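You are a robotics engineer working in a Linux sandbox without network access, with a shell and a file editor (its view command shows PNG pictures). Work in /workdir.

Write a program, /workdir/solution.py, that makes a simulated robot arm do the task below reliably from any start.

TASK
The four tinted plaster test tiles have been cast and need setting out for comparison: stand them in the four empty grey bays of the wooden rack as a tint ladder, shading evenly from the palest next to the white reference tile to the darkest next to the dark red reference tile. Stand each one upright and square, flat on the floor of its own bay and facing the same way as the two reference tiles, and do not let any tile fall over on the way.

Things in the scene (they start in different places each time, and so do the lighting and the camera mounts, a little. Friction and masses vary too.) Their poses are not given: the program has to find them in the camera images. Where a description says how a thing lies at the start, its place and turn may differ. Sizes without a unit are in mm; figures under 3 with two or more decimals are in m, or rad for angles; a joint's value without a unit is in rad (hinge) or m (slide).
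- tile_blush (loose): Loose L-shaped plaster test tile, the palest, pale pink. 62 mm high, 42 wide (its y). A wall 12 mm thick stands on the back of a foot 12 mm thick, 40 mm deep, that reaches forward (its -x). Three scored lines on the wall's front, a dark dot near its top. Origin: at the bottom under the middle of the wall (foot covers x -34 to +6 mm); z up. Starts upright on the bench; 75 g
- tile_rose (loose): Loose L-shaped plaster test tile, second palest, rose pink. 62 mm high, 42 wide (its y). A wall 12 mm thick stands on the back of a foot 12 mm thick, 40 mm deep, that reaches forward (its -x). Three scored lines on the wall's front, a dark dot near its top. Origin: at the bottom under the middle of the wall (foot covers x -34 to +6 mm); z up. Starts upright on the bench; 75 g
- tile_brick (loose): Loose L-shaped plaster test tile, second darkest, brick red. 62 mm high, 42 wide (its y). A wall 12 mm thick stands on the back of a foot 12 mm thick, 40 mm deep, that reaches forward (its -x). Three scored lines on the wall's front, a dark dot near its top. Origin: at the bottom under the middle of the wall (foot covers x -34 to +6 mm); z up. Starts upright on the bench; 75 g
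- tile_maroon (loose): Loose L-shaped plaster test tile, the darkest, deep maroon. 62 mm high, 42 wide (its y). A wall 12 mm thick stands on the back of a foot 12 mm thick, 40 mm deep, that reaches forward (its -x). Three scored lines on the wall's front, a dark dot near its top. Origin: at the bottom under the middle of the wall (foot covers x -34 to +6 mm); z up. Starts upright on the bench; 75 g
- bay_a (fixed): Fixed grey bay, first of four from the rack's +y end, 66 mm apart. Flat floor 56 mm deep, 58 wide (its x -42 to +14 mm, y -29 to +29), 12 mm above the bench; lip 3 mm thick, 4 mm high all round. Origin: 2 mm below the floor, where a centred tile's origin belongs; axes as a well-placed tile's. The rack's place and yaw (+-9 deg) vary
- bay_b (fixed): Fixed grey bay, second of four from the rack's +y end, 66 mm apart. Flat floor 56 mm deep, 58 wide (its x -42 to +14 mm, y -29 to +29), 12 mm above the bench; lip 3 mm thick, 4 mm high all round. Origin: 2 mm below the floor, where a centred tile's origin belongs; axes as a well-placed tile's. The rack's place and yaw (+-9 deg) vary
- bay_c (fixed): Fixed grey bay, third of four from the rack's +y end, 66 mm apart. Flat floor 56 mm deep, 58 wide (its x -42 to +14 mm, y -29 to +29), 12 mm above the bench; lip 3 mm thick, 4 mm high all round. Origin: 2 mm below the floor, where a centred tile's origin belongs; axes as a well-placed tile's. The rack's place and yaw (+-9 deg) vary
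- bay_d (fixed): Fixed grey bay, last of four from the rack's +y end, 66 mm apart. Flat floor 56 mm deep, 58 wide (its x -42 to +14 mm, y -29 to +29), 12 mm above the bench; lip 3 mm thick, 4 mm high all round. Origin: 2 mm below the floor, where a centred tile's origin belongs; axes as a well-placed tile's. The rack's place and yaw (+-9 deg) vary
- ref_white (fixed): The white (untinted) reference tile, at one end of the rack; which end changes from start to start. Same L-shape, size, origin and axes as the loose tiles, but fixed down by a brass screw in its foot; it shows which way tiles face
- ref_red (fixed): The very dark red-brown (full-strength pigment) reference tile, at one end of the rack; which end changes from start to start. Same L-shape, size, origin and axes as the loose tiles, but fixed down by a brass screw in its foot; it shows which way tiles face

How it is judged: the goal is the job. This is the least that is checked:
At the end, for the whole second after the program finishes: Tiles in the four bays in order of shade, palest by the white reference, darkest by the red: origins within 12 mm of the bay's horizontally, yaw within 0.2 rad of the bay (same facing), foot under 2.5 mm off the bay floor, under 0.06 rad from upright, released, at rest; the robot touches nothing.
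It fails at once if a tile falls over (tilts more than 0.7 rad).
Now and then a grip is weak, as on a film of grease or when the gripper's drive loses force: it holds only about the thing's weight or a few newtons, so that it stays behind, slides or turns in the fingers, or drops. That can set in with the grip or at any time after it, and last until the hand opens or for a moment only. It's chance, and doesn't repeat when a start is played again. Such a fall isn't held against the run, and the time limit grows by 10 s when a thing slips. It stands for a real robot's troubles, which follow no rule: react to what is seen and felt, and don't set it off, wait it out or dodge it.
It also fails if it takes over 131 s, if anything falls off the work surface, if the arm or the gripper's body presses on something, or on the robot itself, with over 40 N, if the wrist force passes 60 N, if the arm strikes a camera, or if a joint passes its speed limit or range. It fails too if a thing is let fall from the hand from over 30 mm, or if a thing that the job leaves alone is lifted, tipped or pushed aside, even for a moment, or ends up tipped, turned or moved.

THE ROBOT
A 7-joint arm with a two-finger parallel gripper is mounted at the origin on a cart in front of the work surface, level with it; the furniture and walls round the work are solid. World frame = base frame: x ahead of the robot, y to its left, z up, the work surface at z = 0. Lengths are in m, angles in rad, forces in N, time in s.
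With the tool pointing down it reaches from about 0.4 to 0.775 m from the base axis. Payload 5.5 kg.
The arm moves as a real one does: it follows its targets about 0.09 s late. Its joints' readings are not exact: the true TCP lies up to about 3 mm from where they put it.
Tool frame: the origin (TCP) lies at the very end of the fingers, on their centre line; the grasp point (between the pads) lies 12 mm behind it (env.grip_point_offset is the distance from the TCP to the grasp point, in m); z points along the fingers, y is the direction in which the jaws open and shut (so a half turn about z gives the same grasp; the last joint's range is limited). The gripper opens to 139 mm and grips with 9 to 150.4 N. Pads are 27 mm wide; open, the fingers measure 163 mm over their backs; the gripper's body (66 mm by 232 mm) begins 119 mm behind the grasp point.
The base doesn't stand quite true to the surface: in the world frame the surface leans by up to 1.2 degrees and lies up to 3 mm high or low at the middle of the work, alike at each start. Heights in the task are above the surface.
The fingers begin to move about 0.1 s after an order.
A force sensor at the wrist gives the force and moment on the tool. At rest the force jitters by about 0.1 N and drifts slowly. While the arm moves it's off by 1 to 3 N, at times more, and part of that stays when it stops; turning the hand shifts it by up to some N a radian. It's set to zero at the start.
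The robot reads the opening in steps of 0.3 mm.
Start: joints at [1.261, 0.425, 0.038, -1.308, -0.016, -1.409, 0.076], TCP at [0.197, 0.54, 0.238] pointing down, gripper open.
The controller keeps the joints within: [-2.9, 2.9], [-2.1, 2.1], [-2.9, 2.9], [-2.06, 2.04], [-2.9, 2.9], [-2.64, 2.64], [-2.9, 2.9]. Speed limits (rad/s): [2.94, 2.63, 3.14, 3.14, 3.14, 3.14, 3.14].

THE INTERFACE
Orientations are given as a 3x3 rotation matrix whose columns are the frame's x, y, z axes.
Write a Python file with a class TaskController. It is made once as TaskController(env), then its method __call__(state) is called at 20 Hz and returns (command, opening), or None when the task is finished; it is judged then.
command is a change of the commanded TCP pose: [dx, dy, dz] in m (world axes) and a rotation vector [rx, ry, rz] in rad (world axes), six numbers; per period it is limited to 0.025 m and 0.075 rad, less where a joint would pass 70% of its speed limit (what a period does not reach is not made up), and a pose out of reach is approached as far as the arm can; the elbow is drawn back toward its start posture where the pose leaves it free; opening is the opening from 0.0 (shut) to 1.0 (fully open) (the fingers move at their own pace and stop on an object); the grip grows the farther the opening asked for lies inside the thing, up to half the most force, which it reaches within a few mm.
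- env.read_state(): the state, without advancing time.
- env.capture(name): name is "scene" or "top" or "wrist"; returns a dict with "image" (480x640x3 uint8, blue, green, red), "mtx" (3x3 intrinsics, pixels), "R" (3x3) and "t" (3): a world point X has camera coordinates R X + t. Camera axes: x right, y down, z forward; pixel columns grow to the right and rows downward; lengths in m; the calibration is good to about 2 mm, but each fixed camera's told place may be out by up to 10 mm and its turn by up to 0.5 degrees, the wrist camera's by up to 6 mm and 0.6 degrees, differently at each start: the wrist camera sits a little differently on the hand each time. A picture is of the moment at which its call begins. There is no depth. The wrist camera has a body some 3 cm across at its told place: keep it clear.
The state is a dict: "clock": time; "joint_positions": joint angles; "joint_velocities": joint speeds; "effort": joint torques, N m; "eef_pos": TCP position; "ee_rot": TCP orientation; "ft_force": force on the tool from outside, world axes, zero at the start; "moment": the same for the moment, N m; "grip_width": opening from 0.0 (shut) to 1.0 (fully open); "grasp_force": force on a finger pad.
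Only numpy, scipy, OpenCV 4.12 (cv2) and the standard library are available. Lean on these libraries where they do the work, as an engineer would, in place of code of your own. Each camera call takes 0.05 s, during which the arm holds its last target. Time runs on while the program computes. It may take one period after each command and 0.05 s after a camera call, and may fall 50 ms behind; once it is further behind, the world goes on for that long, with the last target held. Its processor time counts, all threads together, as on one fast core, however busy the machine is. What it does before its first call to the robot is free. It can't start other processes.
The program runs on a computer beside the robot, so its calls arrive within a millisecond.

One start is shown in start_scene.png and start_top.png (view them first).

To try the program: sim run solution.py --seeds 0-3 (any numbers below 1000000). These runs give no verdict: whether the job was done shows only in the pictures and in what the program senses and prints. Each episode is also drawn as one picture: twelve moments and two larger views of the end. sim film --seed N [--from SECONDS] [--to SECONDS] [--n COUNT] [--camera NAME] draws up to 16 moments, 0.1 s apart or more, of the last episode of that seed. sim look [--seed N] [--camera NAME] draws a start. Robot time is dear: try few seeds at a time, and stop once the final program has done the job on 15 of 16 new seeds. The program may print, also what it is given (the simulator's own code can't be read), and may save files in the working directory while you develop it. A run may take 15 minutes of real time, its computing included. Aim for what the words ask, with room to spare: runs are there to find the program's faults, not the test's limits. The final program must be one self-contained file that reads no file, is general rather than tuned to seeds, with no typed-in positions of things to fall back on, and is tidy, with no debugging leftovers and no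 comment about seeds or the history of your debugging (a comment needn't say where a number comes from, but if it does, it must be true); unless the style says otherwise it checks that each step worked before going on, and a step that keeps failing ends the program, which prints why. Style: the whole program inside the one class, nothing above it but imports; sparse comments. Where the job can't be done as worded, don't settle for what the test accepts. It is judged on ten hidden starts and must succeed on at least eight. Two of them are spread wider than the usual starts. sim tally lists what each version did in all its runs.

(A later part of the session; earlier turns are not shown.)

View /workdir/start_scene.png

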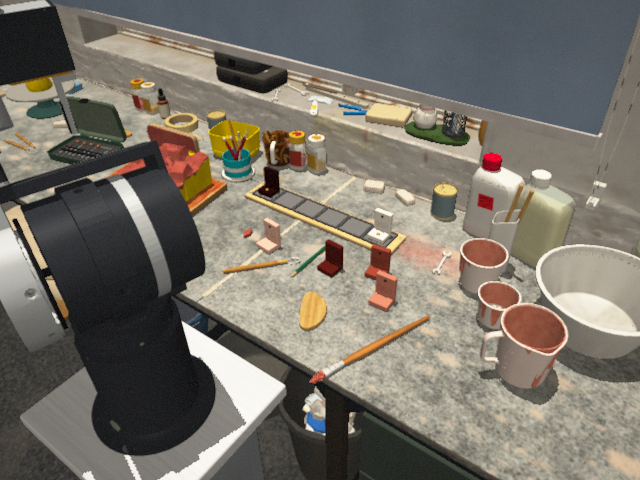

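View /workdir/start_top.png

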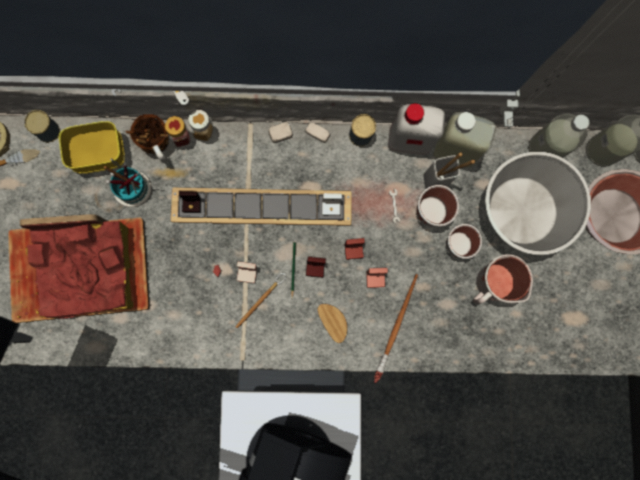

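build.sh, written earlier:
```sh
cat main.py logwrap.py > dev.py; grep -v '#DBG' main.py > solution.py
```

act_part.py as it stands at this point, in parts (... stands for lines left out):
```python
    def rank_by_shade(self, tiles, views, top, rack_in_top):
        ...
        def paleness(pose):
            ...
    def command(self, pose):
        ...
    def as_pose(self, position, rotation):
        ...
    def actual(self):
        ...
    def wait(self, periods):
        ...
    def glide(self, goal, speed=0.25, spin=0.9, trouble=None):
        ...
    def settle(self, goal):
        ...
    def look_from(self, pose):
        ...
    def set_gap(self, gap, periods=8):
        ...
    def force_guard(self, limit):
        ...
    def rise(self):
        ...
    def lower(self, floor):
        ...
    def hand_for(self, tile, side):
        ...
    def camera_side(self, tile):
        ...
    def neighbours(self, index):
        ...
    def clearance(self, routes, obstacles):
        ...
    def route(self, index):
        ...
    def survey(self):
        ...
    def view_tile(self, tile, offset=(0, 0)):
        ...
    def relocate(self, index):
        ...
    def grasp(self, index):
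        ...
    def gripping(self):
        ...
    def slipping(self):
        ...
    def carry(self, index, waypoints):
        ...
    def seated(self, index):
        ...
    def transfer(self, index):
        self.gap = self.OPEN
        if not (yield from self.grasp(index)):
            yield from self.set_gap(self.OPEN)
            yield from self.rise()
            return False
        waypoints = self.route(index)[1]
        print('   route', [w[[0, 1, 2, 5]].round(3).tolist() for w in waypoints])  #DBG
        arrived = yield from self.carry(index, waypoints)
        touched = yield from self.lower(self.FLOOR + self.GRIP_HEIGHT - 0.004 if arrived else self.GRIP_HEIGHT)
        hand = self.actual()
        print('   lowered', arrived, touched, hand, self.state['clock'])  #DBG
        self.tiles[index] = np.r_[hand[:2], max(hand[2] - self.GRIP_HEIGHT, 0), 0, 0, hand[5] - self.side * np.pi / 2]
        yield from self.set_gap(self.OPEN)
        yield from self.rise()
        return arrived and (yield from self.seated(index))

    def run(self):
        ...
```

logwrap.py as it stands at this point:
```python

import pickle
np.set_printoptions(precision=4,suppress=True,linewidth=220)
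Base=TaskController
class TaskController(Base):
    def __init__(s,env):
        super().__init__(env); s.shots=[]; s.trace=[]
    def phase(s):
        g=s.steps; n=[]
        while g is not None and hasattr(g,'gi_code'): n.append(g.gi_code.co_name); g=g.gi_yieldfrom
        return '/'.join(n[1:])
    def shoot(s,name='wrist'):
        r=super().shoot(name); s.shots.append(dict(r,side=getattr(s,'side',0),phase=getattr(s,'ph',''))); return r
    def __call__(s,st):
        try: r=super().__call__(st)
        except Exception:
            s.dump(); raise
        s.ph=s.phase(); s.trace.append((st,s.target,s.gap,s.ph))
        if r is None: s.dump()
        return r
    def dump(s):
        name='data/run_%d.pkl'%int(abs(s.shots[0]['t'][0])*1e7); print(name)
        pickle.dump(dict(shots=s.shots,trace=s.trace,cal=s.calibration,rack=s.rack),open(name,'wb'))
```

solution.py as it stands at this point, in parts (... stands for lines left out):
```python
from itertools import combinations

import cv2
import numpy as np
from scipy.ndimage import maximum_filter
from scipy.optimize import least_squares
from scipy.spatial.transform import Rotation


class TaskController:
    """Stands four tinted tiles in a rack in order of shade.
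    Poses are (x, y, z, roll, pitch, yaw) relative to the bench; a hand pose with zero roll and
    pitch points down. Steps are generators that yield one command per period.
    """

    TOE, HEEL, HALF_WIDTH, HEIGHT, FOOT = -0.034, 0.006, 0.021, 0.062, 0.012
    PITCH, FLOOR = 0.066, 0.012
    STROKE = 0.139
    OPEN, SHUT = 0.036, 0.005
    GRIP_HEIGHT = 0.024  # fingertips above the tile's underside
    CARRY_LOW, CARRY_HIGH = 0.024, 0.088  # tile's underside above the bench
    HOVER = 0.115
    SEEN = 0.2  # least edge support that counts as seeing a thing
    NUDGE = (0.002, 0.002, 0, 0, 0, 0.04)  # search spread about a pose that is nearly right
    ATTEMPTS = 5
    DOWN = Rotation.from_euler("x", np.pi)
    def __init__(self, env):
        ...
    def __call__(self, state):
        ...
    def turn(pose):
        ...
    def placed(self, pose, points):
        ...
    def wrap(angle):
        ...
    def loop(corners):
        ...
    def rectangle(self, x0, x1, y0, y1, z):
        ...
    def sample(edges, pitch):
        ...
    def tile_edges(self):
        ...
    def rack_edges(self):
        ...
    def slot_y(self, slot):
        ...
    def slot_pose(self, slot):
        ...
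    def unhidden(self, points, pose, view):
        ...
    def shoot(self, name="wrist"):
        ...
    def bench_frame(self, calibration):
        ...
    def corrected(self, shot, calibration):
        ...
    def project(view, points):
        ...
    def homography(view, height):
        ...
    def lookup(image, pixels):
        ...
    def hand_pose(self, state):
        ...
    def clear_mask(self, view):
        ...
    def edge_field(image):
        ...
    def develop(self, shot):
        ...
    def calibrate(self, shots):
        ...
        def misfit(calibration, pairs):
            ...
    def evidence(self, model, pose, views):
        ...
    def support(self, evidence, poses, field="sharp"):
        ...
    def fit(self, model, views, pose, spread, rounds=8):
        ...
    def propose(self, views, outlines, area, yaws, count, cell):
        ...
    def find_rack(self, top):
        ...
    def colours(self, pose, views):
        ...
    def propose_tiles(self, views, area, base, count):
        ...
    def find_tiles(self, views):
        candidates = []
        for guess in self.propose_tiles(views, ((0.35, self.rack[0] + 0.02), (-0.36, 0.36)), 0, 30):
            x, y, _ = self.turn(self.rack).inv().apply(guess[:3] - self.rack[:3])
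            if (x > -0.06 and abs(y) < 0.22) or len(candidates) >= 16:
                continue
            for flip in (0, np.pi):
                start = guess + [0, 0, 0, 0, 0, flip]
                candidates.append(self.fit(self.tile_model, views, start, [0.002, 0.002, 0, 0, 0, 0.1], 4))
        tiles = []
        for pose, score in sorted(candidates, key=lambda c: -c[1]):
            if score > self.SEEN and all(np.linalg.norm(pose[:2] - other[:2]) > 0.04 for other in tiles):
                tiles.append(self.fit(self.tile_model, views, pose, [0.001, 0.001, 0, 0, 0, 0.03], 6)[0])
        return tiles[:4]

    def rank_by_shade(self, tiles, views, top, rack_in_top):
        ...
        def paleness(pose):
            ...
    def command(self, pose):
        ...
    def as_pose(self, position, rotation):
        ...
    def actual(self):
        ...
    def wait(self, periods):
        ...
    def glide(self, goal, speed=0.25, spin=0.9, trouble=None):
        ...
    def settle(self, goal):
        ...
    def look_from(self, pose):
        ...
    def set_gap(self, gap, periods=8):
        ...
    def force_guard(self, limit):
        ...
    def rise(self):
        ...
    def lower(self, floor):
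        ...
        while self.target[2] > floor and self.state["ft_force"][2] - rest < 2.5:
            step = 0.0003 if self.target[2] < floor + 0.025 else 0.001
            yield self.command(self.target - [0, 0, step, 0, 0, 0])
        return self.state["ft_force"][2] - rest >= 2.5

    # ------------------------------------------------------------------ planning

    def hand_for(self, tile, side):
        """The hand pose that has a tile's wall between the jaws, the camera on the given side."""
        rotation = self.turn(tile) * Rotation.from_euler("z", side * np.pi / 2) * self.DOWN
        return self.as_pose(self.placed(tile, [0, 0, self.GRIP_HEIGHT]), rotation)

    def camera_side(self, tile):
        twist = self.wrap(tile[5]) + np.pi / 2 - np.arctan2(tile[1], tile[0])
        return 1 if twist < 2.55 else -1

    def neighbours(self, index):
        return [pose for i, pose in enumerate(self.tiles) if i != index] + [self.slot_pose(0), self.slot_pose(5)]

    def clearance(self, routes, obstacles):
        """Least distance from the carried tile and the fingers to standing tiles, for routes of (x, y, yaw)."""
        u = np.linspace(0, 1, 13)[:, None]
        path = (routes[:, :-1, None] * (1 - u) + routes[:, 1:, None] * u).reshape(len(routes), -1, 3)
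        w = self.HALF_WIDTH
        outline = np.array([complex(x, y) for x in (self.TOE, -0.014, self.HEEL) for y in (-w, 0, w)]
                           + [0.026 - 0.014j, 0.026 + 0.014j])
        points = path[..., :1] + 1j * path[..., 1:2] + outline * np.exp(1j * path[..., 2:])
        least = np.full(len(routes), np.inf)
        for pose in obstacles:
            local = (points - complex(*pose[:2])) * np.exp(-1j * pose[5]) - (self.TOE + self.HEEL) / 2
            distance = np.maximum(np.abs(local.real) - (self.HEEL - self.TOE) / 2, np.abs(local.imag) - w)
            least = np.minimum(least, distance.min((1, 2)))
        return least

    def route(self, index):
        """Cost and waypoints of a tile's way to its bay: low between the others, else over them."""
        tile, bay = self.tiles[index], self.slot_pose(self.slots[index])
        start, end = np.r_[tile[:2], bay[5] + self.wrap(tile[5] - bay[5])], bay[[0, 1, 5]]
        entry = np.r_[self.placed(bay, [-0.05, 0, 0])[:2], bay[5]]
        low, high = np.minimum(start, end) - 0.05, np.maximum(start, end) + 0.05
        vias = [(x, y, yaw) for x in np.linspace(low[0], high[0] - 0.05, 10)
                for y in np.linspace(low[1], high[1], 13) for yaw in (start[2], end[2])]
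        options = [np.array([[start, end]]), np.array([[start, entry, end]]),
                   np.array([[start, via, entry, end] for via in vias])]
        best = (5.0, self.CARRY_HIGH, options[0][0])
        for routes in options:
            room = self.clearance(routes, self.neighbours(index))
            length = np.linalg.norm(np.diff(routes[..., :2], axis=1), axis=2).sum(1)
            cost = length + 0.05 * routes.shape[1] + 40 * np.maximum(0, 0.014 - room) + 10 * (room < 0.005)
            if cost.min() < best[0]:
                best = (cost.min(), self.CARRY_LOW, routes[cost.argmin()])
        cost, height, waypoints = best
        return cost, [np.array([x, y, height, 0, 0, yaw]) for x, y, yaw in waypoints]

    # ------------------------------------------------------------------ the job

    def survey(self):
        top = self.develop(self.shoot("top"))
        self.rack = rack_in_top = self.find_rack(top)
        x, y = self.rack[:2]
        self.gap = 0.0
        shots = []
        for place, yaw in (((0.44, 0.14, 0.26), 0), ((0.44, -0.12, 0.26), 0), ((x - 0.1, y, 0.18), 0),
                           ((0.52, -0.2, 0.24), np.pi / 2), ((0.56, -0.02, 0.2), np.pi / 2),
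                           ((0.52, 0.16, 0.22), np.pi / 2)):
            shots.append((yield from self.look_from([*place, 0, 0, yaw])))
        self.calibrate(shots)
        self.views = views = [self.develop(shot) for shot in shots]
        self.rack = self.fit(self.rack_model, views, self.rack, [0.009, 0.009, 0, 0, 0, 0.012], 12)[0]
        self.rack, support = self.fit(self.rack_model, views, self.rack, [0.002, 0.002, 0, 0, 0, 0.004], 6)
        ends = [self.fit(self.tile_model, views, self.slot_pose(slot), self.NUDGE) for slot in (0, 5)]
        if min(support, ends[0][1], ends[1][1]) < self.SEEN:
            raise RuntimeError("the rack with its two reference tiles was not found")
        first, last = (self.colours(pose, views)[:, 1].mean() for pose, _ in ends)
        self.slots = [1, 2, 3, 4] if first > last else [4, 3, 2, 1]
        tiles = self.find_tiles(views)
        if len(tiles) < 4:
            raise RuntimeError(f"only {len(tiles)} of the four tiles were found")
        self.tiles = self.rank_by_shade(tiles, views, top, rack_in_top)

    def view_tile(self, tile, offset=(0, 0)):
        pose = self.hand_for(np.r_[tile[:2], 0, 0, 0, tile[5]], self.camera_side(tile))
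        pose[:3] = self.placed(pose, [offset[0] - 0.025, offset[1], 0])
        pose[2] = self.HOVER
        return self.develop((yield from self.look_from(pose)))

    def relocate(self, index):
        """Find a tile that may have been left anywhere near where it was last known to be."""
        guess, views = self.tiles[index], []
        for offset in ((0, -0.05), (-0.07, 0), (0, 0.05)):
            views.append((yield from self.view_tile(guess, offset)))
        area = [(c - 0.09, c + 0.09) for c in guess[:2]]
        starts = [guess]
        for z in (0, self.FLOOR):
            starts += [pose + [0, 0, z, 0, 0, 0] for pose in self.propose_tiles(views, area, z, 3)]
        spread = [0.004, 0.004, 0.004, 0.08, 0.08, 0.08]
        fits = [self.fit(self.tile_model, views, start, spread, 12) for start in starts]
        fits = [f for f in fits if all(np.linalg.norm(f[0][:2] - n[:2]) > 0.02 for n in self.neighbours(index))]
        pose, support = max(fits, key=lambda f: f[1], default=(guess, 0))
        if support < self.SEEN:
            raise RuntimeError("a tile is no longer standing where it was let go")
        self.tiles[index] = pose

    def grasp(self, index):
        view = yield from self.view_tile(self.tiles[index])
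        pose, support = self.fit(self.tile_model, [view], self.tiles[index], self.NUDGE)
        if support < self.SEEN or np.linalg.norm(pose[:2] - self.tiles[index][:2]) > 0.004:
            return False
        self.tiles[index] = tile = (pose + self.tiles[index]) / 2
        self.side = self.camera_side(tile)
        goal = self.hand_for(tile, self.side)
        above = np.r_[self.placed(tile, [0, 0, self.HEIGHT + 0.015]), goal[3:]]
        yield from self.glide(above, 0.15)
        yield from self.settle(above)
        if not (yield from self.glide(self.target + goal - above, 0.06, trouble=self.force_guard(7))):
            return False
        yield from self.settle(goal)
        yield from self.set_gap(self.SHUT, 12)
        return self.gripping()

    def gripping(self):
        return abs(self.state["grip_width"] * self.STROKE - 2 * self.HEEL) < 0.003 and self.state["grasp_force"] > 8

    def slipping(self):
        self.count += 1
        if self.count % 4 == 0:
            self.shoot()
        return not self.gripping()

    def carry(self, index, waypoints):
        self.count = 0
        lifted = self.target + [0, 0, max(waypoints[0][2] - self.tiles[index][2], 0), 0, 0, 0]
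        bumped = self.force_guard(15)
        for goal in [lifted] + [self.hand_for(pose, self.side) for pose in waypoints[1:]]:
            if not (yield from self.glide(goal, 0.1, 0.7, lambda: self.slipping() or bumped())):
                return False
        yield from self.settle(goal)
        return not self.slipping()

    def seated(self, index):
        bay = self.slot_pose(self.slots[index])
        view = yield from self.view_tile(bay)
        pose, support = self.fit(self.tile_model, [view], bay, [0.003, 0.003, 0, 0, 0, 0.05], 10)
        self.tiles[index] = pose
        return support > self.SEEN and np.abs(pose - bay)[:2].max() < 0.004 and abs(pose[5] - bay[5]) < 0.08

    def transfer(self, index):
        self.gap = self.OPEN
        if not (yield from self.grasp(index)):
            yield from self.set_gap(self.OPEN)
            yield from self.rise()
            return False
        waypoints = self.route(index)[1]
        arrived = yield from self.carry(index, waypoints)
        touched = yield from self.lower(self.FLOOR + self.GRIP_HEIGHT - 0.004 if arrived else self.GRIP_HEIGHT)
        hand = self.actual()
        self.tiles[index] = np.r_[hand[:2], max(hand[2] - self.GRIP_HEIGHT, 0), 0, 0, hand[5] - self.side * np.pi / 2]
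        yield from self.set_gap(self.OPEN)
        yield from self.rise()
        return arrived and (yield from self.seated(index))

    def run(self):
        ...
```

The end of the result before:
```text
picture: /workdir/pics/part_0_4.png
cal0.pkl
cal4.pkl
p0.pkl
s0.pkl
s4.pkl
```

```bash
cd /workdir; python3 -c "
import cv2,numpy as np,pickle
L=pickle.load(open('data/s0.pkl','rb'))
a=cv2.resize(L[0]['image'][40:180,320:640],None,fx=4,fy=4,interpolation=cv2.INTER_CUBIC)
b=cv2.resize(L[1]['image'][0:240,320:640],None,fx=4,fy=4,interpolation=cv2.INTER_CUBIC)
cv2.imwrite('m.png',np.vstack([a,b]))"
```

View /workdir/m.png

View /workdir/pics/part_0_4.png

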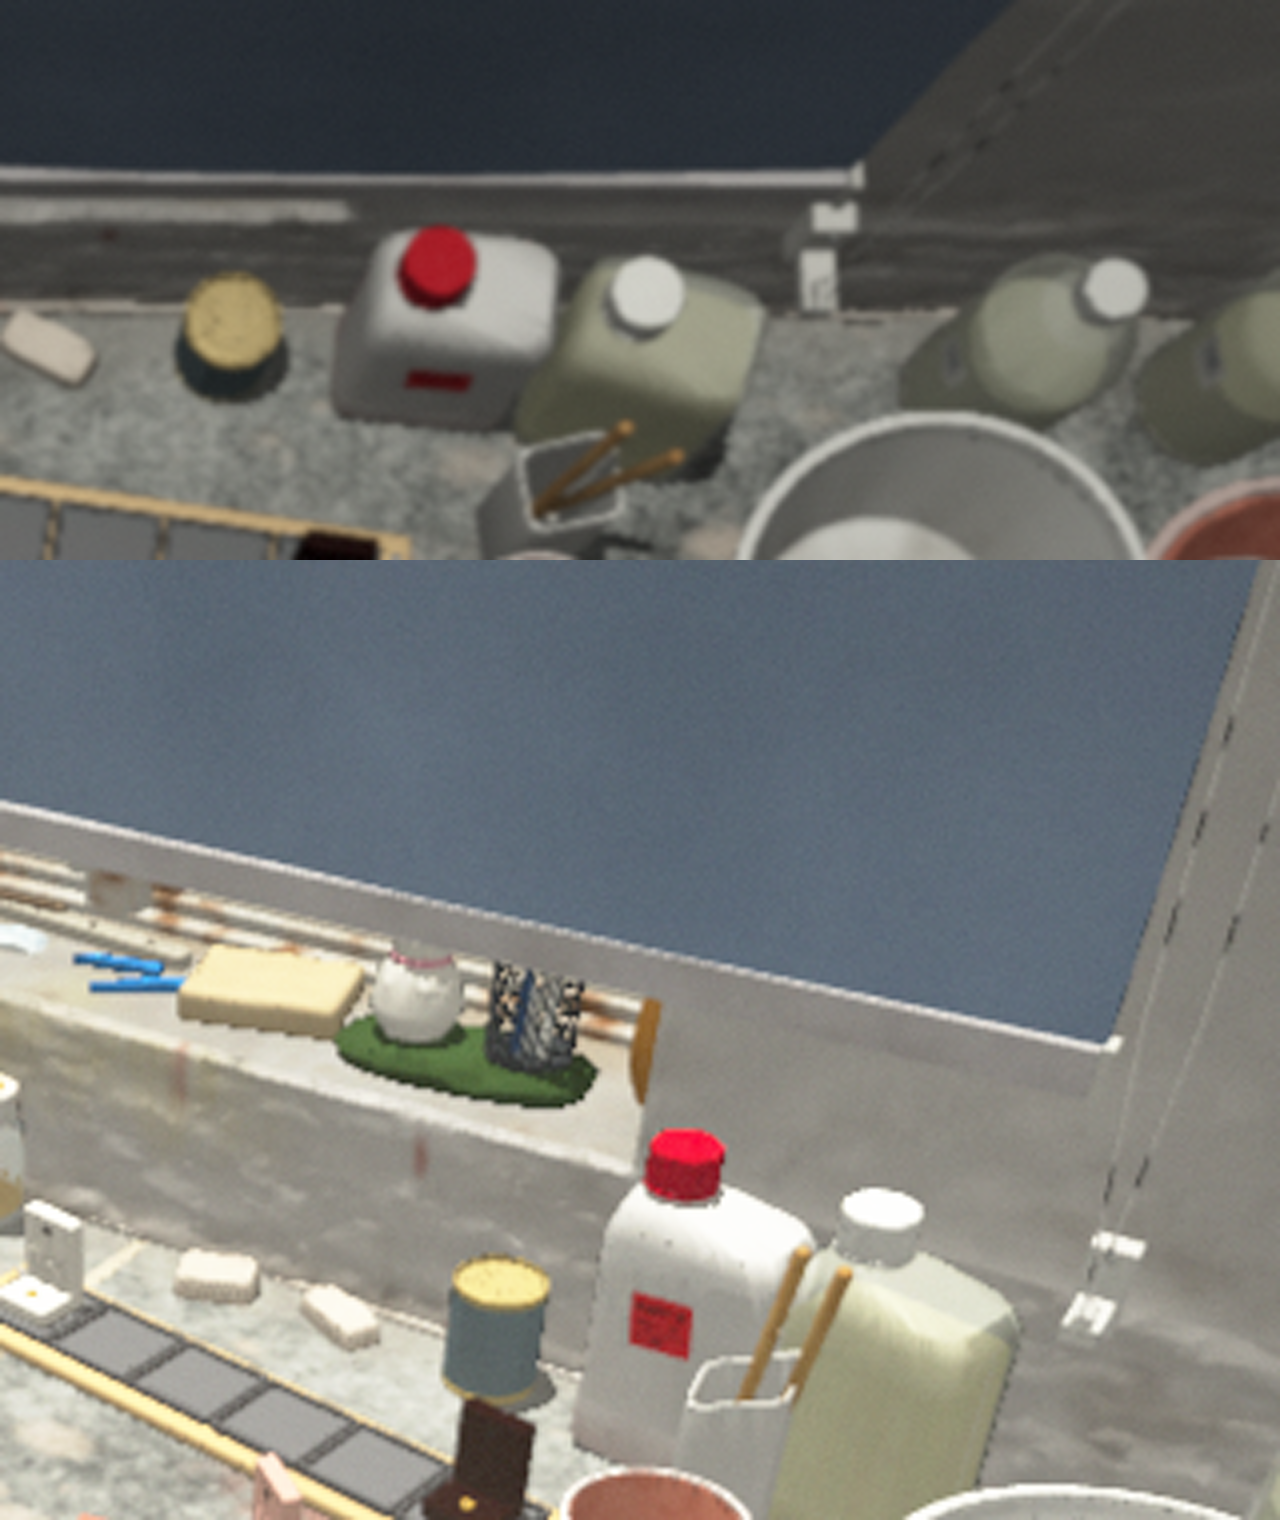

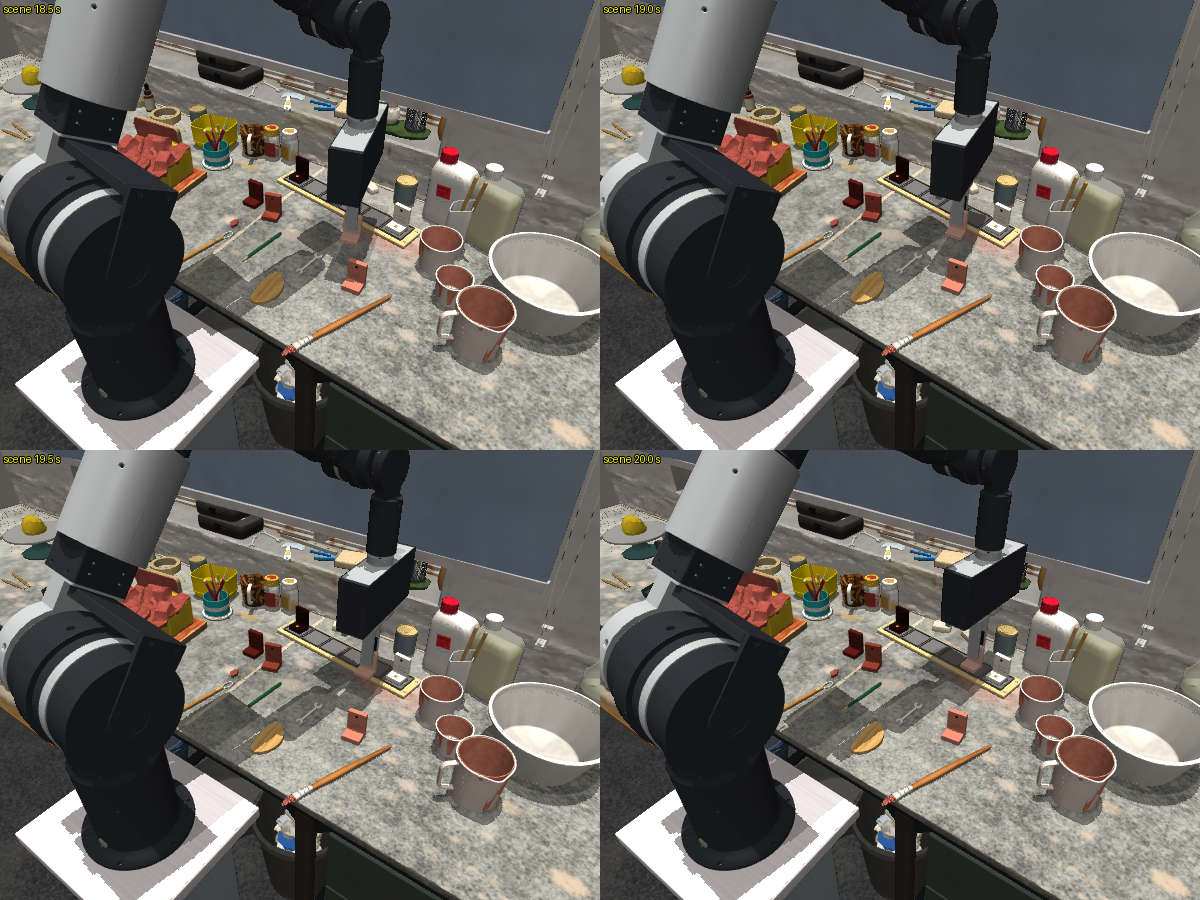

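```bash
cd /workdir; python3 -c "
import cv2,numpy as np,pickle
np.set_printoptions(precision=3,suppress=True)
L=pickle.load(open('data/s0.pkl','rb'))
P=[c['mtx']@np.c_[c['R'],c['t']] for c in L[:2]]
def tri(a,b):
  a=np.array([a[0]/4+320-.5,a[1]/4+40-.5]);b=np.array([b[0]/4+320-.5,(b[1]-560)/4-.5])
  X=cv2.triangulatePoints(P[0],P[1],a,b);X=X/X[3];print(X.ravel(),[(p@X)[:2,0]/(p@X)[2]-u for p,u in zip(P,(a,b))])
tri((860,176),(1115,1045)); tri((438,258),(686,1145)); tri((232,318),(500,1283)); tri((835,212),(1120,1245))
def back(c,u,z):
  o=-c['R'].T@c['t'];d=c['R'].T@np.linalg.inv(c['mtx'])@[*u,1];return o+d*(z-o[2])/d[2]
for u in [(0,76),(160,80),(320,84),(530,85)]: print(back(L[0],u,.27))
print(back(L[0],(330,116),0))
"
```

```text
[ 0.773 -0.446  0.281  1.   ] [array([ 0.621, -0.249]), array([-0.921,  0.234])]
[ 0.767 -0.256  0.18   1.   ] [array([ 0.264, -0.145]), array([-0.405,  0.088])]
[ 0.773 -0.157  0.059  1.   ] [array([-0.146,  0.093]), array([ 0.232, -0.047])]
[ 0.796 -0.473  0.169  1.   ] [array([ 0.275, -0.114]), array([-0.42 ,  0.106])]
[0.796 0.625 0.27 ]
[0.786 0.301 0.27 ]
[ 0.777 -0.02   0.27 ]
[ 0.773 -0.44   0.27 ]
[ 0.801 -0.049  0.   ]
```

```bash
cd /workdir; cat > kin.py <<'E'
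import numpy as np,pickle
from scipy.spatial.transform import Rotation as Rot
from scipy.optimize import least_squares
np.set_printoptions(precision=3,suppress=True)
S=[c['st'] for c in pickle.load(open('data/s0.pkl','rb'))]
def fk(q,p):
    R=np.eye(3);x=np.zeros(3)
    for a,ax,o in zip(q,[(0,0,1),(0,1,0),(0,0,1),(0,-1,0),(0,0,1),(0,-1,0),(0,0,1)],[(0,0,0),(0,0,p[0]),(0,0,0),(p[4],0,p[1]),(p[5],0,0),(0,0,p[2]),(0,0,0)]):
        x=x+R@o;R=R@Rot.from_rotvec(np.array(ax)*a).as_matrix()
    return x+R@[0,0,p[3]],R
r=least_squares(lambda p:np.r_[np.concatenate([fk(s['joint_positions'],p)[0]-s['eef_pos'] for s in S]),1e-3*(p[3]-.45),1e-3*p[4:]],[.3,.4,.4,.45,0,0]);p=r.x
print(p,abs(r.fun).max(),fk(S[0]['joint_positions'],p)[1],S[0]['ee_rot'])
for x in (.38,.4,.44,.7):
  for th in (0,10,15,20):
    t=np.radians(th)
    q=least_squares(lambda q:np.r_[fk([0,q[0],0,q[1],0,q[2],0],p)[0]-[x,0,.02],q[0]-q[1]-q[2]-(np.pi-t)],[.4,-1.5,-1.2]).x;print(x,th,q)
E
python3 kin.py
```

```text
[-4.383  0.371  0.385 -4.389  0.049  0.019] 0.03920836630816429 [[-0.343 -0.939 -0.001]
 [-0.939  0.343 -0.001]
 [ 0.001  0.    -1.   ]] [[ 0.343  0.939 -0.001]
 [ 0.939 -0.343 -0.001]
 [-0.001 -0.    -1.   ]]
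0.38 0 [ 0.326 -2.177 -0.639]
0.38 10 [ 1.396 -0.082 -1.572]
0.38 15 [ 1.395 -0.082 -1.569]
0.38 20 [ 1.394 -0.082 -1.566]
0.4 0 [ 0.36  -2.115 -0.666]
0.4 10 [ 1.398 -0.082 -1.574]
0.4 15 [ 1.397 -0.082 -1.571]
0.4 20 [ 1.396 -0.082 -1.568]
0.44 0 [ 0.43  -1.989 -0.723]
0.44 10 [ 1.402 -0.082 -1.579]
0.44 15 [ 1.401 -0.082 -1.575]
0.44 20 [ 1.4   -0.082 -1.572]
0.7 0 [ 1.011 -0.883 -1.248]
0.7 10 [ 1.419 -0.082 -1.619]
0.7 15 [ 1.418 -0.082 -1.615]
0.7 20 [ 1.418 -0.082 -1.611]
```

```bash
cd /workdir; cat > kin.py <<'E'
import numpy as np,pickle
from scipy.spatial.transform import Rotation as Rot
from scipy.optimize import least_squares
np.set_printoptions(precision=3,suppress=True,linewidth=200)
S=[c['st'] for c in pickle.load(open('data/s0.pkl','rb'))]
def fk(q,p):
    R=np.eye(3);x=np.zeros(3)
    for a,ax,o in zip(q,[(0,0,1),(0,1,0),(0,0,1),(0,-1,0),(0,0,1),(0,-1,0),(0,0,1)],[(0,0,0),(p[6],0,p[0]),(0,p[7],0),(p[4],0,p[1]),(p[5],p[8],0),(0,p[9],p[2]),(p[10],0,0)]):
        x=x+R@o;R=R@Rot.from_rotvec(np.array(ax)*a).as_matrix()
    return x+R@[0,0,p[3]],R
for L3 in (.45,.5):
  r=least_squares(lambda p:np.r_[np.concatenate([fk(s['joint_positions'],p)[0]-s['eef_pos'] for s in S]),(p[3]-L3),1e-3*p[4:]],[.3,.4,.4,.45]+[0]*7);p=r.x
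  print(p,abs(r.fun).max())
  for x in (.38,.4,.44,.7):
   for th in (0,10,15,20):
    t=np.radians(th)
    q=least_squares(lambda q:np.r_[(fk([0,q[0],0,q[1],0,q[2],0],p)[0]-[x,0,.02])[::2],q[0]-q[1]-q[2]-(np.pi-t)],[.4,-1.5,-1.2]).x;print(x,th,q)
E
python3 kin.py
```

```text
[ 0.326  0.467  0.383  0.45  -0.     0.     0.     0.099 -0.076 -0.06   0.   ] 9.920567704870975e-05
0.38 0 [ 0.312 -2.162 -0.668]
0.38 10 [ 0.2   -2.363 -0.404]
0.38 15 [ 0.159 -2.464 -0.256]
0.38 20 [ 0.134 -2.565 -0.093]
0.4 0 [ 0.343 -2.111 -0.688]
0.4 10 [ 0.233 -2.315 -0.419]
0.4 15 [ 0.193 -2.417 -0.271]
0.4 20 [ 0.167 -2.519 -0.107]
0.44 0 [ 0.406 -2.004 -0.731]
0.44 10 [ 0.297 -2.215 -0.455]
0.44 15 [ 0.257 -2.319 -0.304]
0.44 20 [ 0.23  -2.423 -0.14 ]
0.7 0 [ 0.858 -1.149 -1.135]
0.7 10 [ 0.714 -1.455 -0.798]
0.7 15 [ 0.659 -1.591 -0.629]
0.7 20 [ 0.615 -1.718 -0.459]
[ 0.376  0.468  0.383  0.5   -0.     0.001  0.     0.099 -0.076 -0.06   0.   ] 0.00011308821479716347
0.38 0 [ 0.313 -2.161 -0.668]
0.38 10 [ 0.189 -2.383 -0.394]
0.38 15 [ 0.144 -2.495 -0.241]
0.38 20 [ 0.119 -2.607 -0.067]
0.4 0 [ 0.345 -2.109 -0.688]
0.4 10 [ 0.222 -2.335 -0.41 ]
0.4 15 [ 0.178 -2.448 -0.254]
0.4 20 [ 0.152 -2.561 -0.08 ]
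0.44 0 [ 0.408 -2.003 -0.731]
0.44 10 [ 0.286 -2.236 -0.444]
0.44 15 [ 0.242 -2.351 -0.287]
0.44 20 [ 0.214 -2.465 -0.113]
0.7 0 [ 0.857 -1.149 -1.135]
0.7 10 [ 0.7   -1.486 -0.781]
0.7 15 [ 0.64  -1.634 -0.606]
0.7 20 [ 0.594 -1.772 -0.427]
```

```bash
cd /workdir; for s in $(seq 6 25); do sim look --seed $s --camera top >/dev/null; done; cat > dist.py <<'E'
import pickle,numpy as np,cv2
np.set_printoptions(precision=3,suppress=True,linewidth=200)
exec(open('main.py').read())
L=pickle.load(open('data/s0.pkl','rb')); top=L[0]; top['state']=top['st']
sift=cv2.SIFT_create(contrastThreshold=.01);k0,d0=sift.detectAndCompute(top['image'],None)
ims=[]
for i in list(range(1,7))+list(range(9,29)):
    im=cv2.imread(f'pics/look_{i}.png');k,d=sift.detectAndCompute(im,None)
    m=[a for a,b in cv2.BFMatcher().knnMatch(d,d0,k=2) if a.distance<.8*b.distance and 120<k0[a.trainIdx].pt[1]<365]
    H,_=cv2.findHomography(np.float32([k[a.queryIdx].pt for a in m]),np.float32([k0[a.trainIdx].pt for a in m]),cv2.RANSAC,1.5)
    w=cv2.warpPerspective(im,H,(640,480));c=TaskController(None);v=c.develop(dict(top,image=w));r=c.find_rack(v)
    print(i,(r+[-.0053,.0026,0,0,0,.005])[[0,1,5]]); ims.append(w[130:340,160:460])
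cv2.imwrite('m.png',np.vstack([np.hstack(ims[i:i+5]) for i in range(1,26,5)]))
E
python3 dist.py
```

View /workdir/m.png

```text
1 [ 0.654 -0.051 -0.144]
2 [0.649 0.041 0.132]
3 [ 0.638 -0.049 -0.122]
4 [0.668 0.039 0.019]
5 [ 0.668 -0.035 -0.134]
6 [ 0.668 -0.041 -0.073]
9 [ 0.636  0.095 -0.04 ]
10 [ 0.645  0.033 -0.086]
11 [0.651 0.022 0.085]
12 [0.635 0.06  0.076]
13 [ 0.634 -0.005 -0.113]
14 [ 0.637 -0.022 -0.146]
15 [ 0.656  0.021 -0.099]
16 [ 0.539  0.071 -0.075]
17 [0.612 0.061 0.104]
18 [ 0.621  0.002 -0.138]
19 [ 0.61  -0.032 -0.049]
20 [ 0.652 -0.001 -0.046]
21 [ 0.638  0.045 -0.129]
22 [ 0.636  0.051 -0.137]
23 [0.633 0.077 0.003]
24 [ 0.557  0.006 -0.128]
25 [0.609 0.09  0.044]
26 [ 0.628  0.074 -0.12 ]
27 [ 0.659  0.036 -0.003]
28 [ 0.661 -0.017 -0.046]
```

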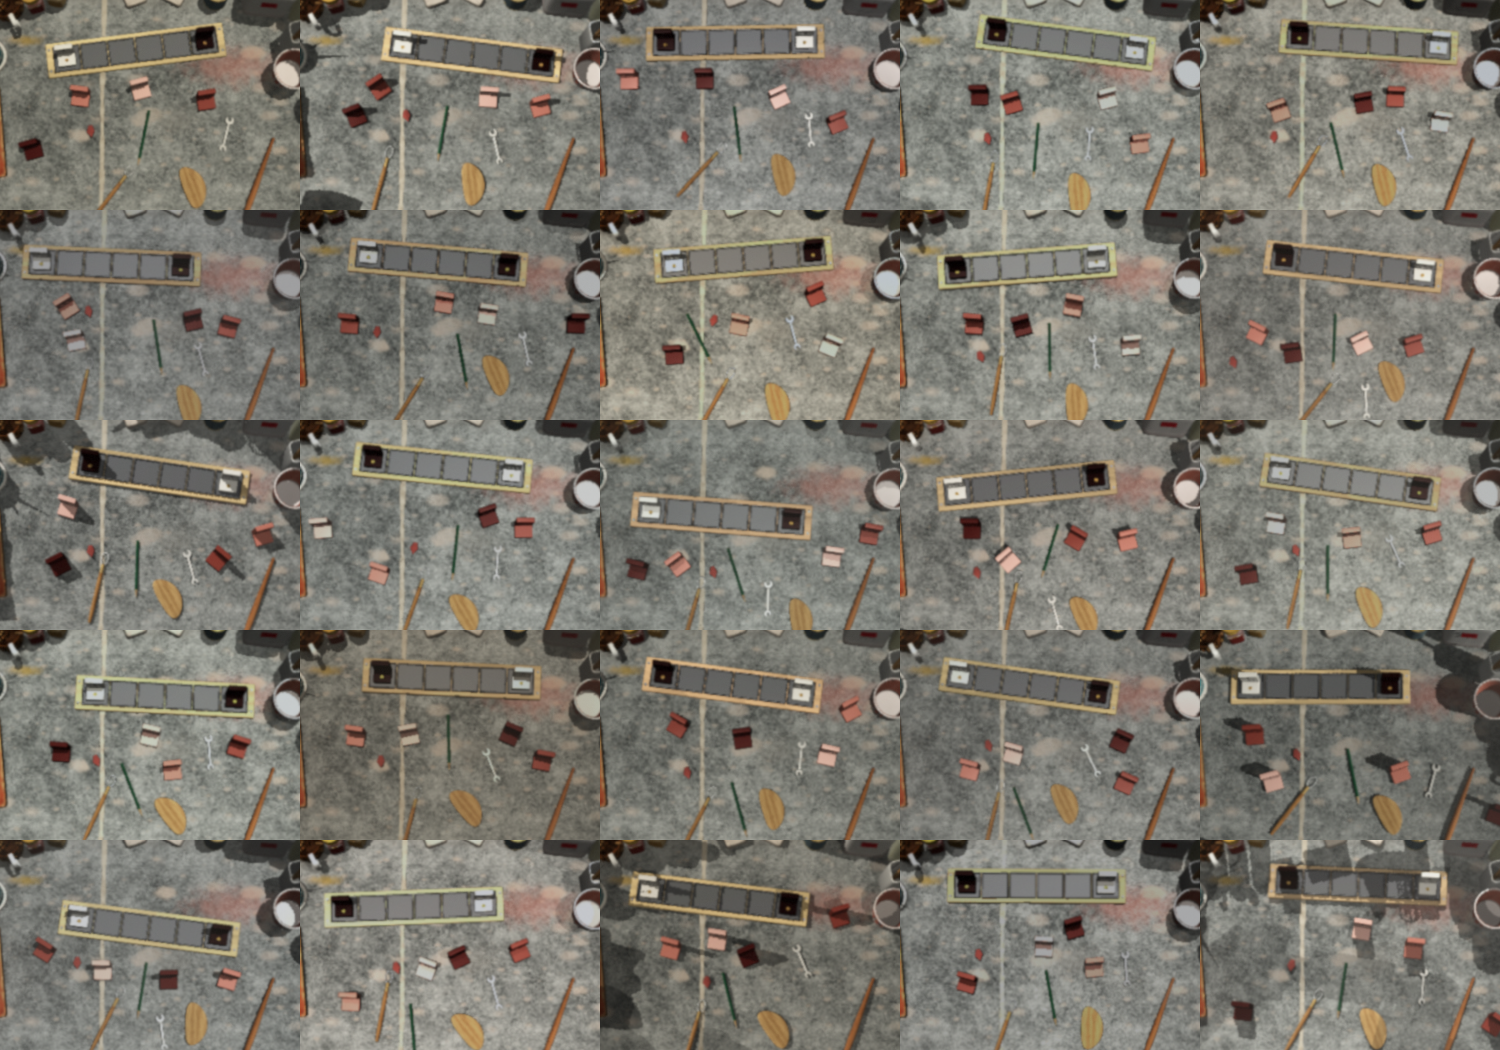

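```bash
cd /workdir; python3 - <<'E'
s=open('main.py').read()
def rep(a,b):
    global s
    assert a in s,a
    s=s.replace(a,b)
def block(a,b,new):
    global s
    i=s.index(a); j=s.index(b,i) if b else len(s)
    s=s[:i]+new+s[j:]
block("    OPEN, SHUT","    HOVER",'''    OPEN, SHUT = 0.053, 0.034
    GRIP_X, GRIP_Z = -0.003, 0.022  # fingertips in the tile's frame
    LEAN = 0.17  # preferred backward lean of the hand
    WINDOW_SIDE = 0.742  # workspace limit in x, short of the roller blind
    CARRY_LOW, CARRY_HIGH = 0.023, 0.088  # tile's underside above the bench
    CARRY_SPEED = 0.07
''')
block("    def hand_for","    def neighbours",'''    def hand_for(self, tile, lean):
        """The hand pose with the jaws across a tile's width, leaning toward its toe."""
        rotation = self.turn(tile) * Rotation.from_euler("y", -lean) * self.DOWN
        return self.as_pose(self.placed(tile, [self.GRIP_X, 0, self.GRIP_Z]), rotation)

    def reachable_lean(self, tile):
        """The most lean, up to the preferred one, that keeps the wrist far enough out for the elbow."""
        for lean in np.arange(self.LEAN, -0.2, -0.01):
            wrist = self.placed(self.hand_for(tile, lean), [0, 0, 0.47])
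            if np.linalg.norm(wrist - [0, 0, 0.346]) > 0.46:
                break
        return lean

    def needed_lean(self, tile):
        """The least lean that keeps the wrist camera inside the workspace."""
        ahead, _, up = self.camera_mount * [1, 1, -1]
        room = self.WINDOW_SIDE - 0.015 - tile[0] - self.GRIP_X
        return np.arctan2(ahead, up) - np.arcsin(np.clip(room / np.hypot(ahead, up), -1, 1))

    def tipped_clear(self, tile, lean):
        """A held tile's pose, tipped about its toe if the grip's own lean is not enough."""
        pose = np.array(tile)
        pose[4] = -max(0, self.needed_lean(tile) - lean)
        pose[:3] += self.placed(tile, [self.TOE, 0, 0]) - self.placed(pose, [self.TOE, 0, 0])
        return pose

''')
rep('''[0.026 - 0.014j, 0.026 + 0.014j])''','''[complex(x, y) for x in (-0.022, 0.011) for y in (-w - 0.012, w + 0.012)])''')
rep("0.014 - room","0.011 - room")
rep('''        cost, height, waypoints = best
        return cost, [np.array([x, y, height, 0, 0, yaw]) for x, y, yaw in waypoints]
''','''        cost, height, waypoints = best
        return cost, np.array([[x, y, height, 0, 0, yaw] for x, y, yaw in waypoints])

    def paced(self, waypoints):
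        """One pose per period along the waypoints, eased at the ends and corners."""
        legs = np.diff(waypoints, axis=0)
        periods = 20 * np.maximum(np.linalg.norm(legs[:, :3], axis=1) / self.CARRY_SPEED, np.abs(legs[:, 5]) / 0.6)
        times = np.r_[0, np.cumsum(periods + 0.01)]
        ticks = np.arange(-3, times[-1] + 4)
        return uniform_filter1d([np.interp(ticks, times, c) for c in waypoints.T], 7, mode="nearest").T
''')
rep("import maximum_filter","import maximum_filter, uniform_filter1d")
rep('''        top = self.develop(self.shoot("top"))
''','''        top = self.develop(self.shoot("top"))
''')
block("        for place, yaw in","        self.calibrate(shots)",'''        for pose in ((0.45, 0.18, 0.24, 0, 0, np.pi / 2), (0.52, -0.02, 0.2, 0, 0, np.pi / 2),
                     (0.52, -0.2, 0.24, 0, 0, np.pi / 2), (0.44, -0.16, 0.26, 0, 0, 0),
                     (0.44, 0.14, 0.26, 0, 0, 0), (x - 0.02, y, 0.16, 0, -0.3, 0)):
            shots.append((yield from self.look_from(pose)))
        eye = -shots[0]["R"].T @ shots[0]["t"]
        self.camera_mount = (eye - shots[0]["state"]["eef_pos"]) @ shots[0]["state"]["ee_rot"]
''')
rep("(0.35, self.rack[0] + 0.02), (-0.36, 0.36)","(0.35, 0.68), (-0.38, 0.36)")
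block("    def view_tile","    def relocate",'''    def view_tile(self, tile, offset=(0, 0)):
        spot = np.r_[tile[:2] + offset, self.HOVER - self.GRIP_Z, 0, 0, tile[5]]
        pose = self.hand_for(spot, max(self.reachable_lean(spot), self.needed_lean(spot)))
        pose[:2] -= 0.02 * np.array([np.cos(tile[5]), np.sin(tile[5])])
        return self.develop((yield from self.look_from(pose)))

''')
rep("((0, -0.05), (-0.07, 0), (0, 0.05))","((0, -0.07), (-0.02, 0), (0, 0.07))")
block("        self.side = self.camera_side","        yield from self.glide(above",'''        self.lean = self.reachable_lean(tile)
        goal = self.hand_for(tile, self.lean)
        above = goal + [0, 0, self.HEIGHT + 0.012 - self.GRIP_Z, 0, 0, 0]
''')
rep("- 2 * self.HEEL) < 0.003","- 2 * self.HALF_WIDTH) < 0.003")
block("    def slipping","    def seated",'''    def slipping(self):
        self.shoot()
        return not self.gripping()

    def carry(self, index, waypoints):
        """Lift the tile and take it along the waypoints; False as soon as it slips or bumps."""
        tile = self.tiles[index]
        bumped = self.force_guard(15)
        self.shoot()
        trim = self.target - self.hand_for(tile, self.lean)
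        path = np.vstack([self.paced(np.array([np.r_[tile[:5], waypoints[0, 5]], waypoints[0]])), self.paced(waypoints)])
        for i, pose in enumerate(path):
            goal = self.hand_for(self.tipped_clear(pose, self.lean), self.lean)
            if i % 3 == 2:
                if self.slipping():
                    return False
                continue
            yield self.command(goal + trim)
            if bumped():
                return False
        yield self.command(goal + trim)
        yield from self.settle(goal)
        return not self.slipping()

''')
rep("self.FLOOR + self.GRIP_HEIGHT - 0.004 if arrived else self.GRIP_HEIGHT","self.FLOOR + self.GRIP_Z - 0.004 if arrived else self.GRIP_Z")
rep("max(hand[2] - self.GRIP_HEIGHT, 0), 0, 0, hand[5] - self.side * np.pi / 2]","max(hand[2] - self.GRIP_Z, 0), 0, 0, hand[5]]")
rep("print('   route', ","print('   route', self.lean, self.state['joint_positions'], ")
open('main.py','w').write(s)
w=open('logwrap.py').read().replace("side=getattr(s,'side',0)","lean=getattr(s,'lean',0)")
open('logwrap.py','w').write(w)
E
sh build.sh; sim run dev.py --seeds 4
```

```text
seed 4: stopped at 108.60 s: the program stopped with an error, or used up its computing time (108.6 s, 5.15 s of it while the program computed)
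  peaks (forces smoothed over 0.04 s; joint_speed as a share of its limit): {'wrist_N': 21.3, 'joint_speed': 0.38}
  printed:
    Traceback (most recent call last):
      File "/workdir/dev.py", line 645, in __call__
        if r is None: s.dump()
                      ~~~~~~^^
      File "/workdir/dev.py", line 649, in dump
        pickle.dump(dict(shots=s.shots,trace=s.trace,cal=s.calibration,rack=s.rack),open(name,'wb'))
        ~~~~~~~~~~~^^^^^^^^^^^^^^^^^^^^^^^^^^^^^^^^^^^^^^^^^^^^^^^^^^^^^^^^^^^^^^^^^^^^^^^^^^^^^^^^^
    OSError: [Errno 27] File too large
       rack [ 0.6668 -0.0334  0.      0.      0.     -0.1242] [ 0.6565 -0.0351  0.      0.      0.     -0.14  ] 0.43422879826072935 [(array([ 0.0007, -0.0023, -0.    ,  0.    ,  0.    , -0.0124]), np.float64(0.39731277629015915)), (array([ 0.0006, -0.0011, -0.    ,  0.    ,  0.    ,  0.0018]), np.float64(0.3632513576959447))] [-0.0035 -0.0009 -0.0093  0.0005 -0.0031  0.0036  0.0062  0.0108 -0.0034]
       cand [0.516 0.096 0.    0.    0.    0.278] 0.503 [ 96. 110. 180.]
       cand [0.534 0.17  0.    0.    0.    0.006] 0.448 [ 60.  65. 124.]
       cand [ 0.424 -0.204  0.     0.     0.     0.117] 0.391 [133. 148. 198.]
       cand [ 0.53  -0.128  0.     0.     0.     0.265] 0.363 [184. 195. 208.]
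       cand [0.515 0.096 0.    0.    0.    3.4  ] 0.306 [163. 166. 180.]
       cand [0.535 0.17  0.    0.    0.    3.125] 0.262 [162. 166. 165.]
       cand [ 0.425 -0.204  0.     0.     0.     3.237] 0.229 [139. 147. 158.]
       cand [ 0.53  -0.128 -0.     0.     0.     3.411] 0.218 [156. 162. 167.]
       cand [0.477 0.084 0.    0.    0.    3.433] 0.211 [ 97. 110. 180.]
       cand [0.495 0.168 0.    0.    0.    3.171] 0.205 [ 61.  66. 125.]
       colour [0.516 0.096 0.    0.    0.    0.279] [[68.5, 81.5, 159.0]] 119.0 0.63
       colour [0.534 0.17  0.    0.    0.    0.008] [[33.0, 37.0, 86.5]] 85.0 0.55
       colour [ 0.424 -0.204  0.     0.     0.     0.118] [[125.0, 145.5, 184.0]] 175.0 0.73
       colour [ 0.53  -0.128  0.     0.     0.     0.267] [[185.0, 193.0, 189.0]] 222.5 0.96
       pre [-0.0007 -0.0005  0.      0.      0.      0.0056] 0.4058828586485328
       route 0.17 [-0.2007  0.5001 -0.0617 -1.8514  0.1908 -0.6628 -0.6652] [[0.529, -0.128, 0.023, 0.27], [0.605, -0.125, 0.023, -0.124], [0.655, -0.132, 0.023, -0.124]]
       lowered True True [ 0.652  -0.1314  0.0336 -0.0001 -0.171  -0.1243] 24.475
       seated [-0.      0.0003 -0.      0.      0.      0.0031] 0.4133633404243283
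       pre [-0.0004 -0.0004  0.      0.      0.      0.0156] 0.5077441180193866
       route 0.17 [ 0.3101  0.4533 -0.092  -1.9492  0.1059 -0.5808 -0.1395] [[0.515, 0.096, 0.023, 0.287], [0.671, -0.001, 0.023, -0.124]]
       lowered True True [ 0.6683  0.      0.0342 -0.0001 -0.1715 -0.1242] 37.325
       seated [-0.0002  0.0006 -0.      0.      0.      0.0096] 0.5144487706626334
       pre [-0.0003 -0.0005  0.      0.      0.      0.003 ] 0.4671515953250048
       route 0.17 [ 0.514   0.5245 -0.1263 -1.8461  0.0119 -0.6227  0.3916] [[0.534, 0.169, 0.023, 0.009], [0.629, 0.071, 0.023, -0.124], [0.679, 0.065, 0.023, -0.124]]
       lowered True True [ 0.6766  0.0653  0.0348  0.0002 -0.1708 -0.1241] 50.625
       seated [-0.      0.0002 -0.      0.      0.      0.0106] 0.4838009345822218
       pre [-0.0006 -0.0008  0.     -0.      0.      0.0075] 0.4944100896996188
       relocate [ 0.424  -0.2047  0.     -0.      0.      0.1215] [ 0.4234 -0.2043 -0.0031  0.0139  0.0073  0.1128] 0.4284260021483345
       pre [-0.0006  0.0002  0.      0.      0.      0.0175] 0.4819226418772051
       route 0.08999999999999994 [-0.3312  0.4569 -0.1281 -1.9411  0.176  -0.7034 -0.6974] [[0.423, -0.204, 0.023, 0.122], [0.613, -0.06, 0.023, -0.124], [0.663, -0.066, 0.023, -0.124]]
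       lowered False False [ 0.4208 -0.2049  0.0191  0.014  -0.0858  0.1203] 68.5167
       relocate [ 0.4208 -0.2049  0.      0.      0.      0.1203] [ 0.4228 -0.2046 -0.0034  0.0121  0.0075  0.1187] 0.4251134055001395
       pre [-0.0007  0.0001  0.      0.     -0.      0.0207] 0.4860848867765037
       route 0.08999999999999994 [-0.3291  0.4572 -0.131  -1.9426  0.1767 -0.7016 -0.7059] [[0.422, -0.205, 0.023, 0.129], [0.613, -0.06, 0.023, -0.124], [0.663, -0.066, 0.023, -0.124]]
       lowered False False [ 0.4203 -0.2054  0.0188  0.0117 -0.0861  0.1281] 78.3667
       relocate [ 0.4203 -0.2054  0.      0.      0.      0.1281] [ 0.4226 -0.2053 -0.004   0.0114  0.0064  0.1237] 0.42500525449229554
       pre [-0.0008  0.0002 -0.      0.      0.      0.023 ] 0.4910226227134787
       route 0.08999999999999994 [-0.3304  0.4582 -0.1321 -1.9435  0.179  -0.6992 -0.7163] [[0.422, -0.205, 0.023, 0.135], [0.613, -0.06, 0.023, -0.124], [0.663, -0.066, 0.023, -0.124]]
       lowered False False [ 0.42   -0.2061  0.0182  0.011  -0.0867  0.1342] 88.1583
       relocate [ 0.42   -0.2061  0.      0.      0.      0.1342] [ 0.4223 -0.206  -0.0037  0.0107  0.0047  0.12  ] 0.4304797164106791
       pre [-0.0008  0.0004 -0.      0.      0.      0.0355] 0.49532420660859794
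       route 0.07999999999999993 [-0.3262  0.461  -0.1314 -1.9372  0.1699 -0.7073 -0.7083] [[0.422, -0.206, 0.023, 0.138], [0.613, -0.06, 0.023, -0.124], [0.663, -0.066, 0.023, -0.124]]
       lowered True True [ 0.6598 -0.0656  0.0313  0.0001 -0.08   -0.124 ] 106.35
       seated [-0.0008  0.0005 -0.      0.      0.      0.0039] 0.49474432410263436
    All four tiles stand in their bays.
    data/run_64960.pkl
seed 4 drawn, picture: /workdir/pics/film_5_4.png
1 run
```

```bash
cd /workdir; ls -la data; ulimit -f; sim film --seed 4 --from 55.5 --to 69 --n 16 --camera wrist
```

View /workdir/pics/film_5_4.png

```text
total 91680
drwxr-xr-x 2 agent agent     4096 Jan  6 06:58 .
drwxr-xr-x 4 agent agent     4096 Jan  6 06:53 ..
-rw-r--r-- 1 agent agent      220 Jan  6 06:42 cal0.pkl
-rw-r--r-- 1 agent agent      220 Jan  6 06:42 cal4.pkl
-rw-r--r-- 1 agent agent  2767805 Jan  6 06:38 p0.pkl
-rw-r--r-- 1 agent agent 67108864 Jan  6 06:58 run_64960.pkl
-rw-r--r-- 1 agent agent 11992835 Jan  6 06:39 s0.pkl
-rw-r--r-- 1 agent agent 11992835 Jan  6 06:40 s4.pkl
unlimited
picture: /workdir/pics/part_1_4.png
```

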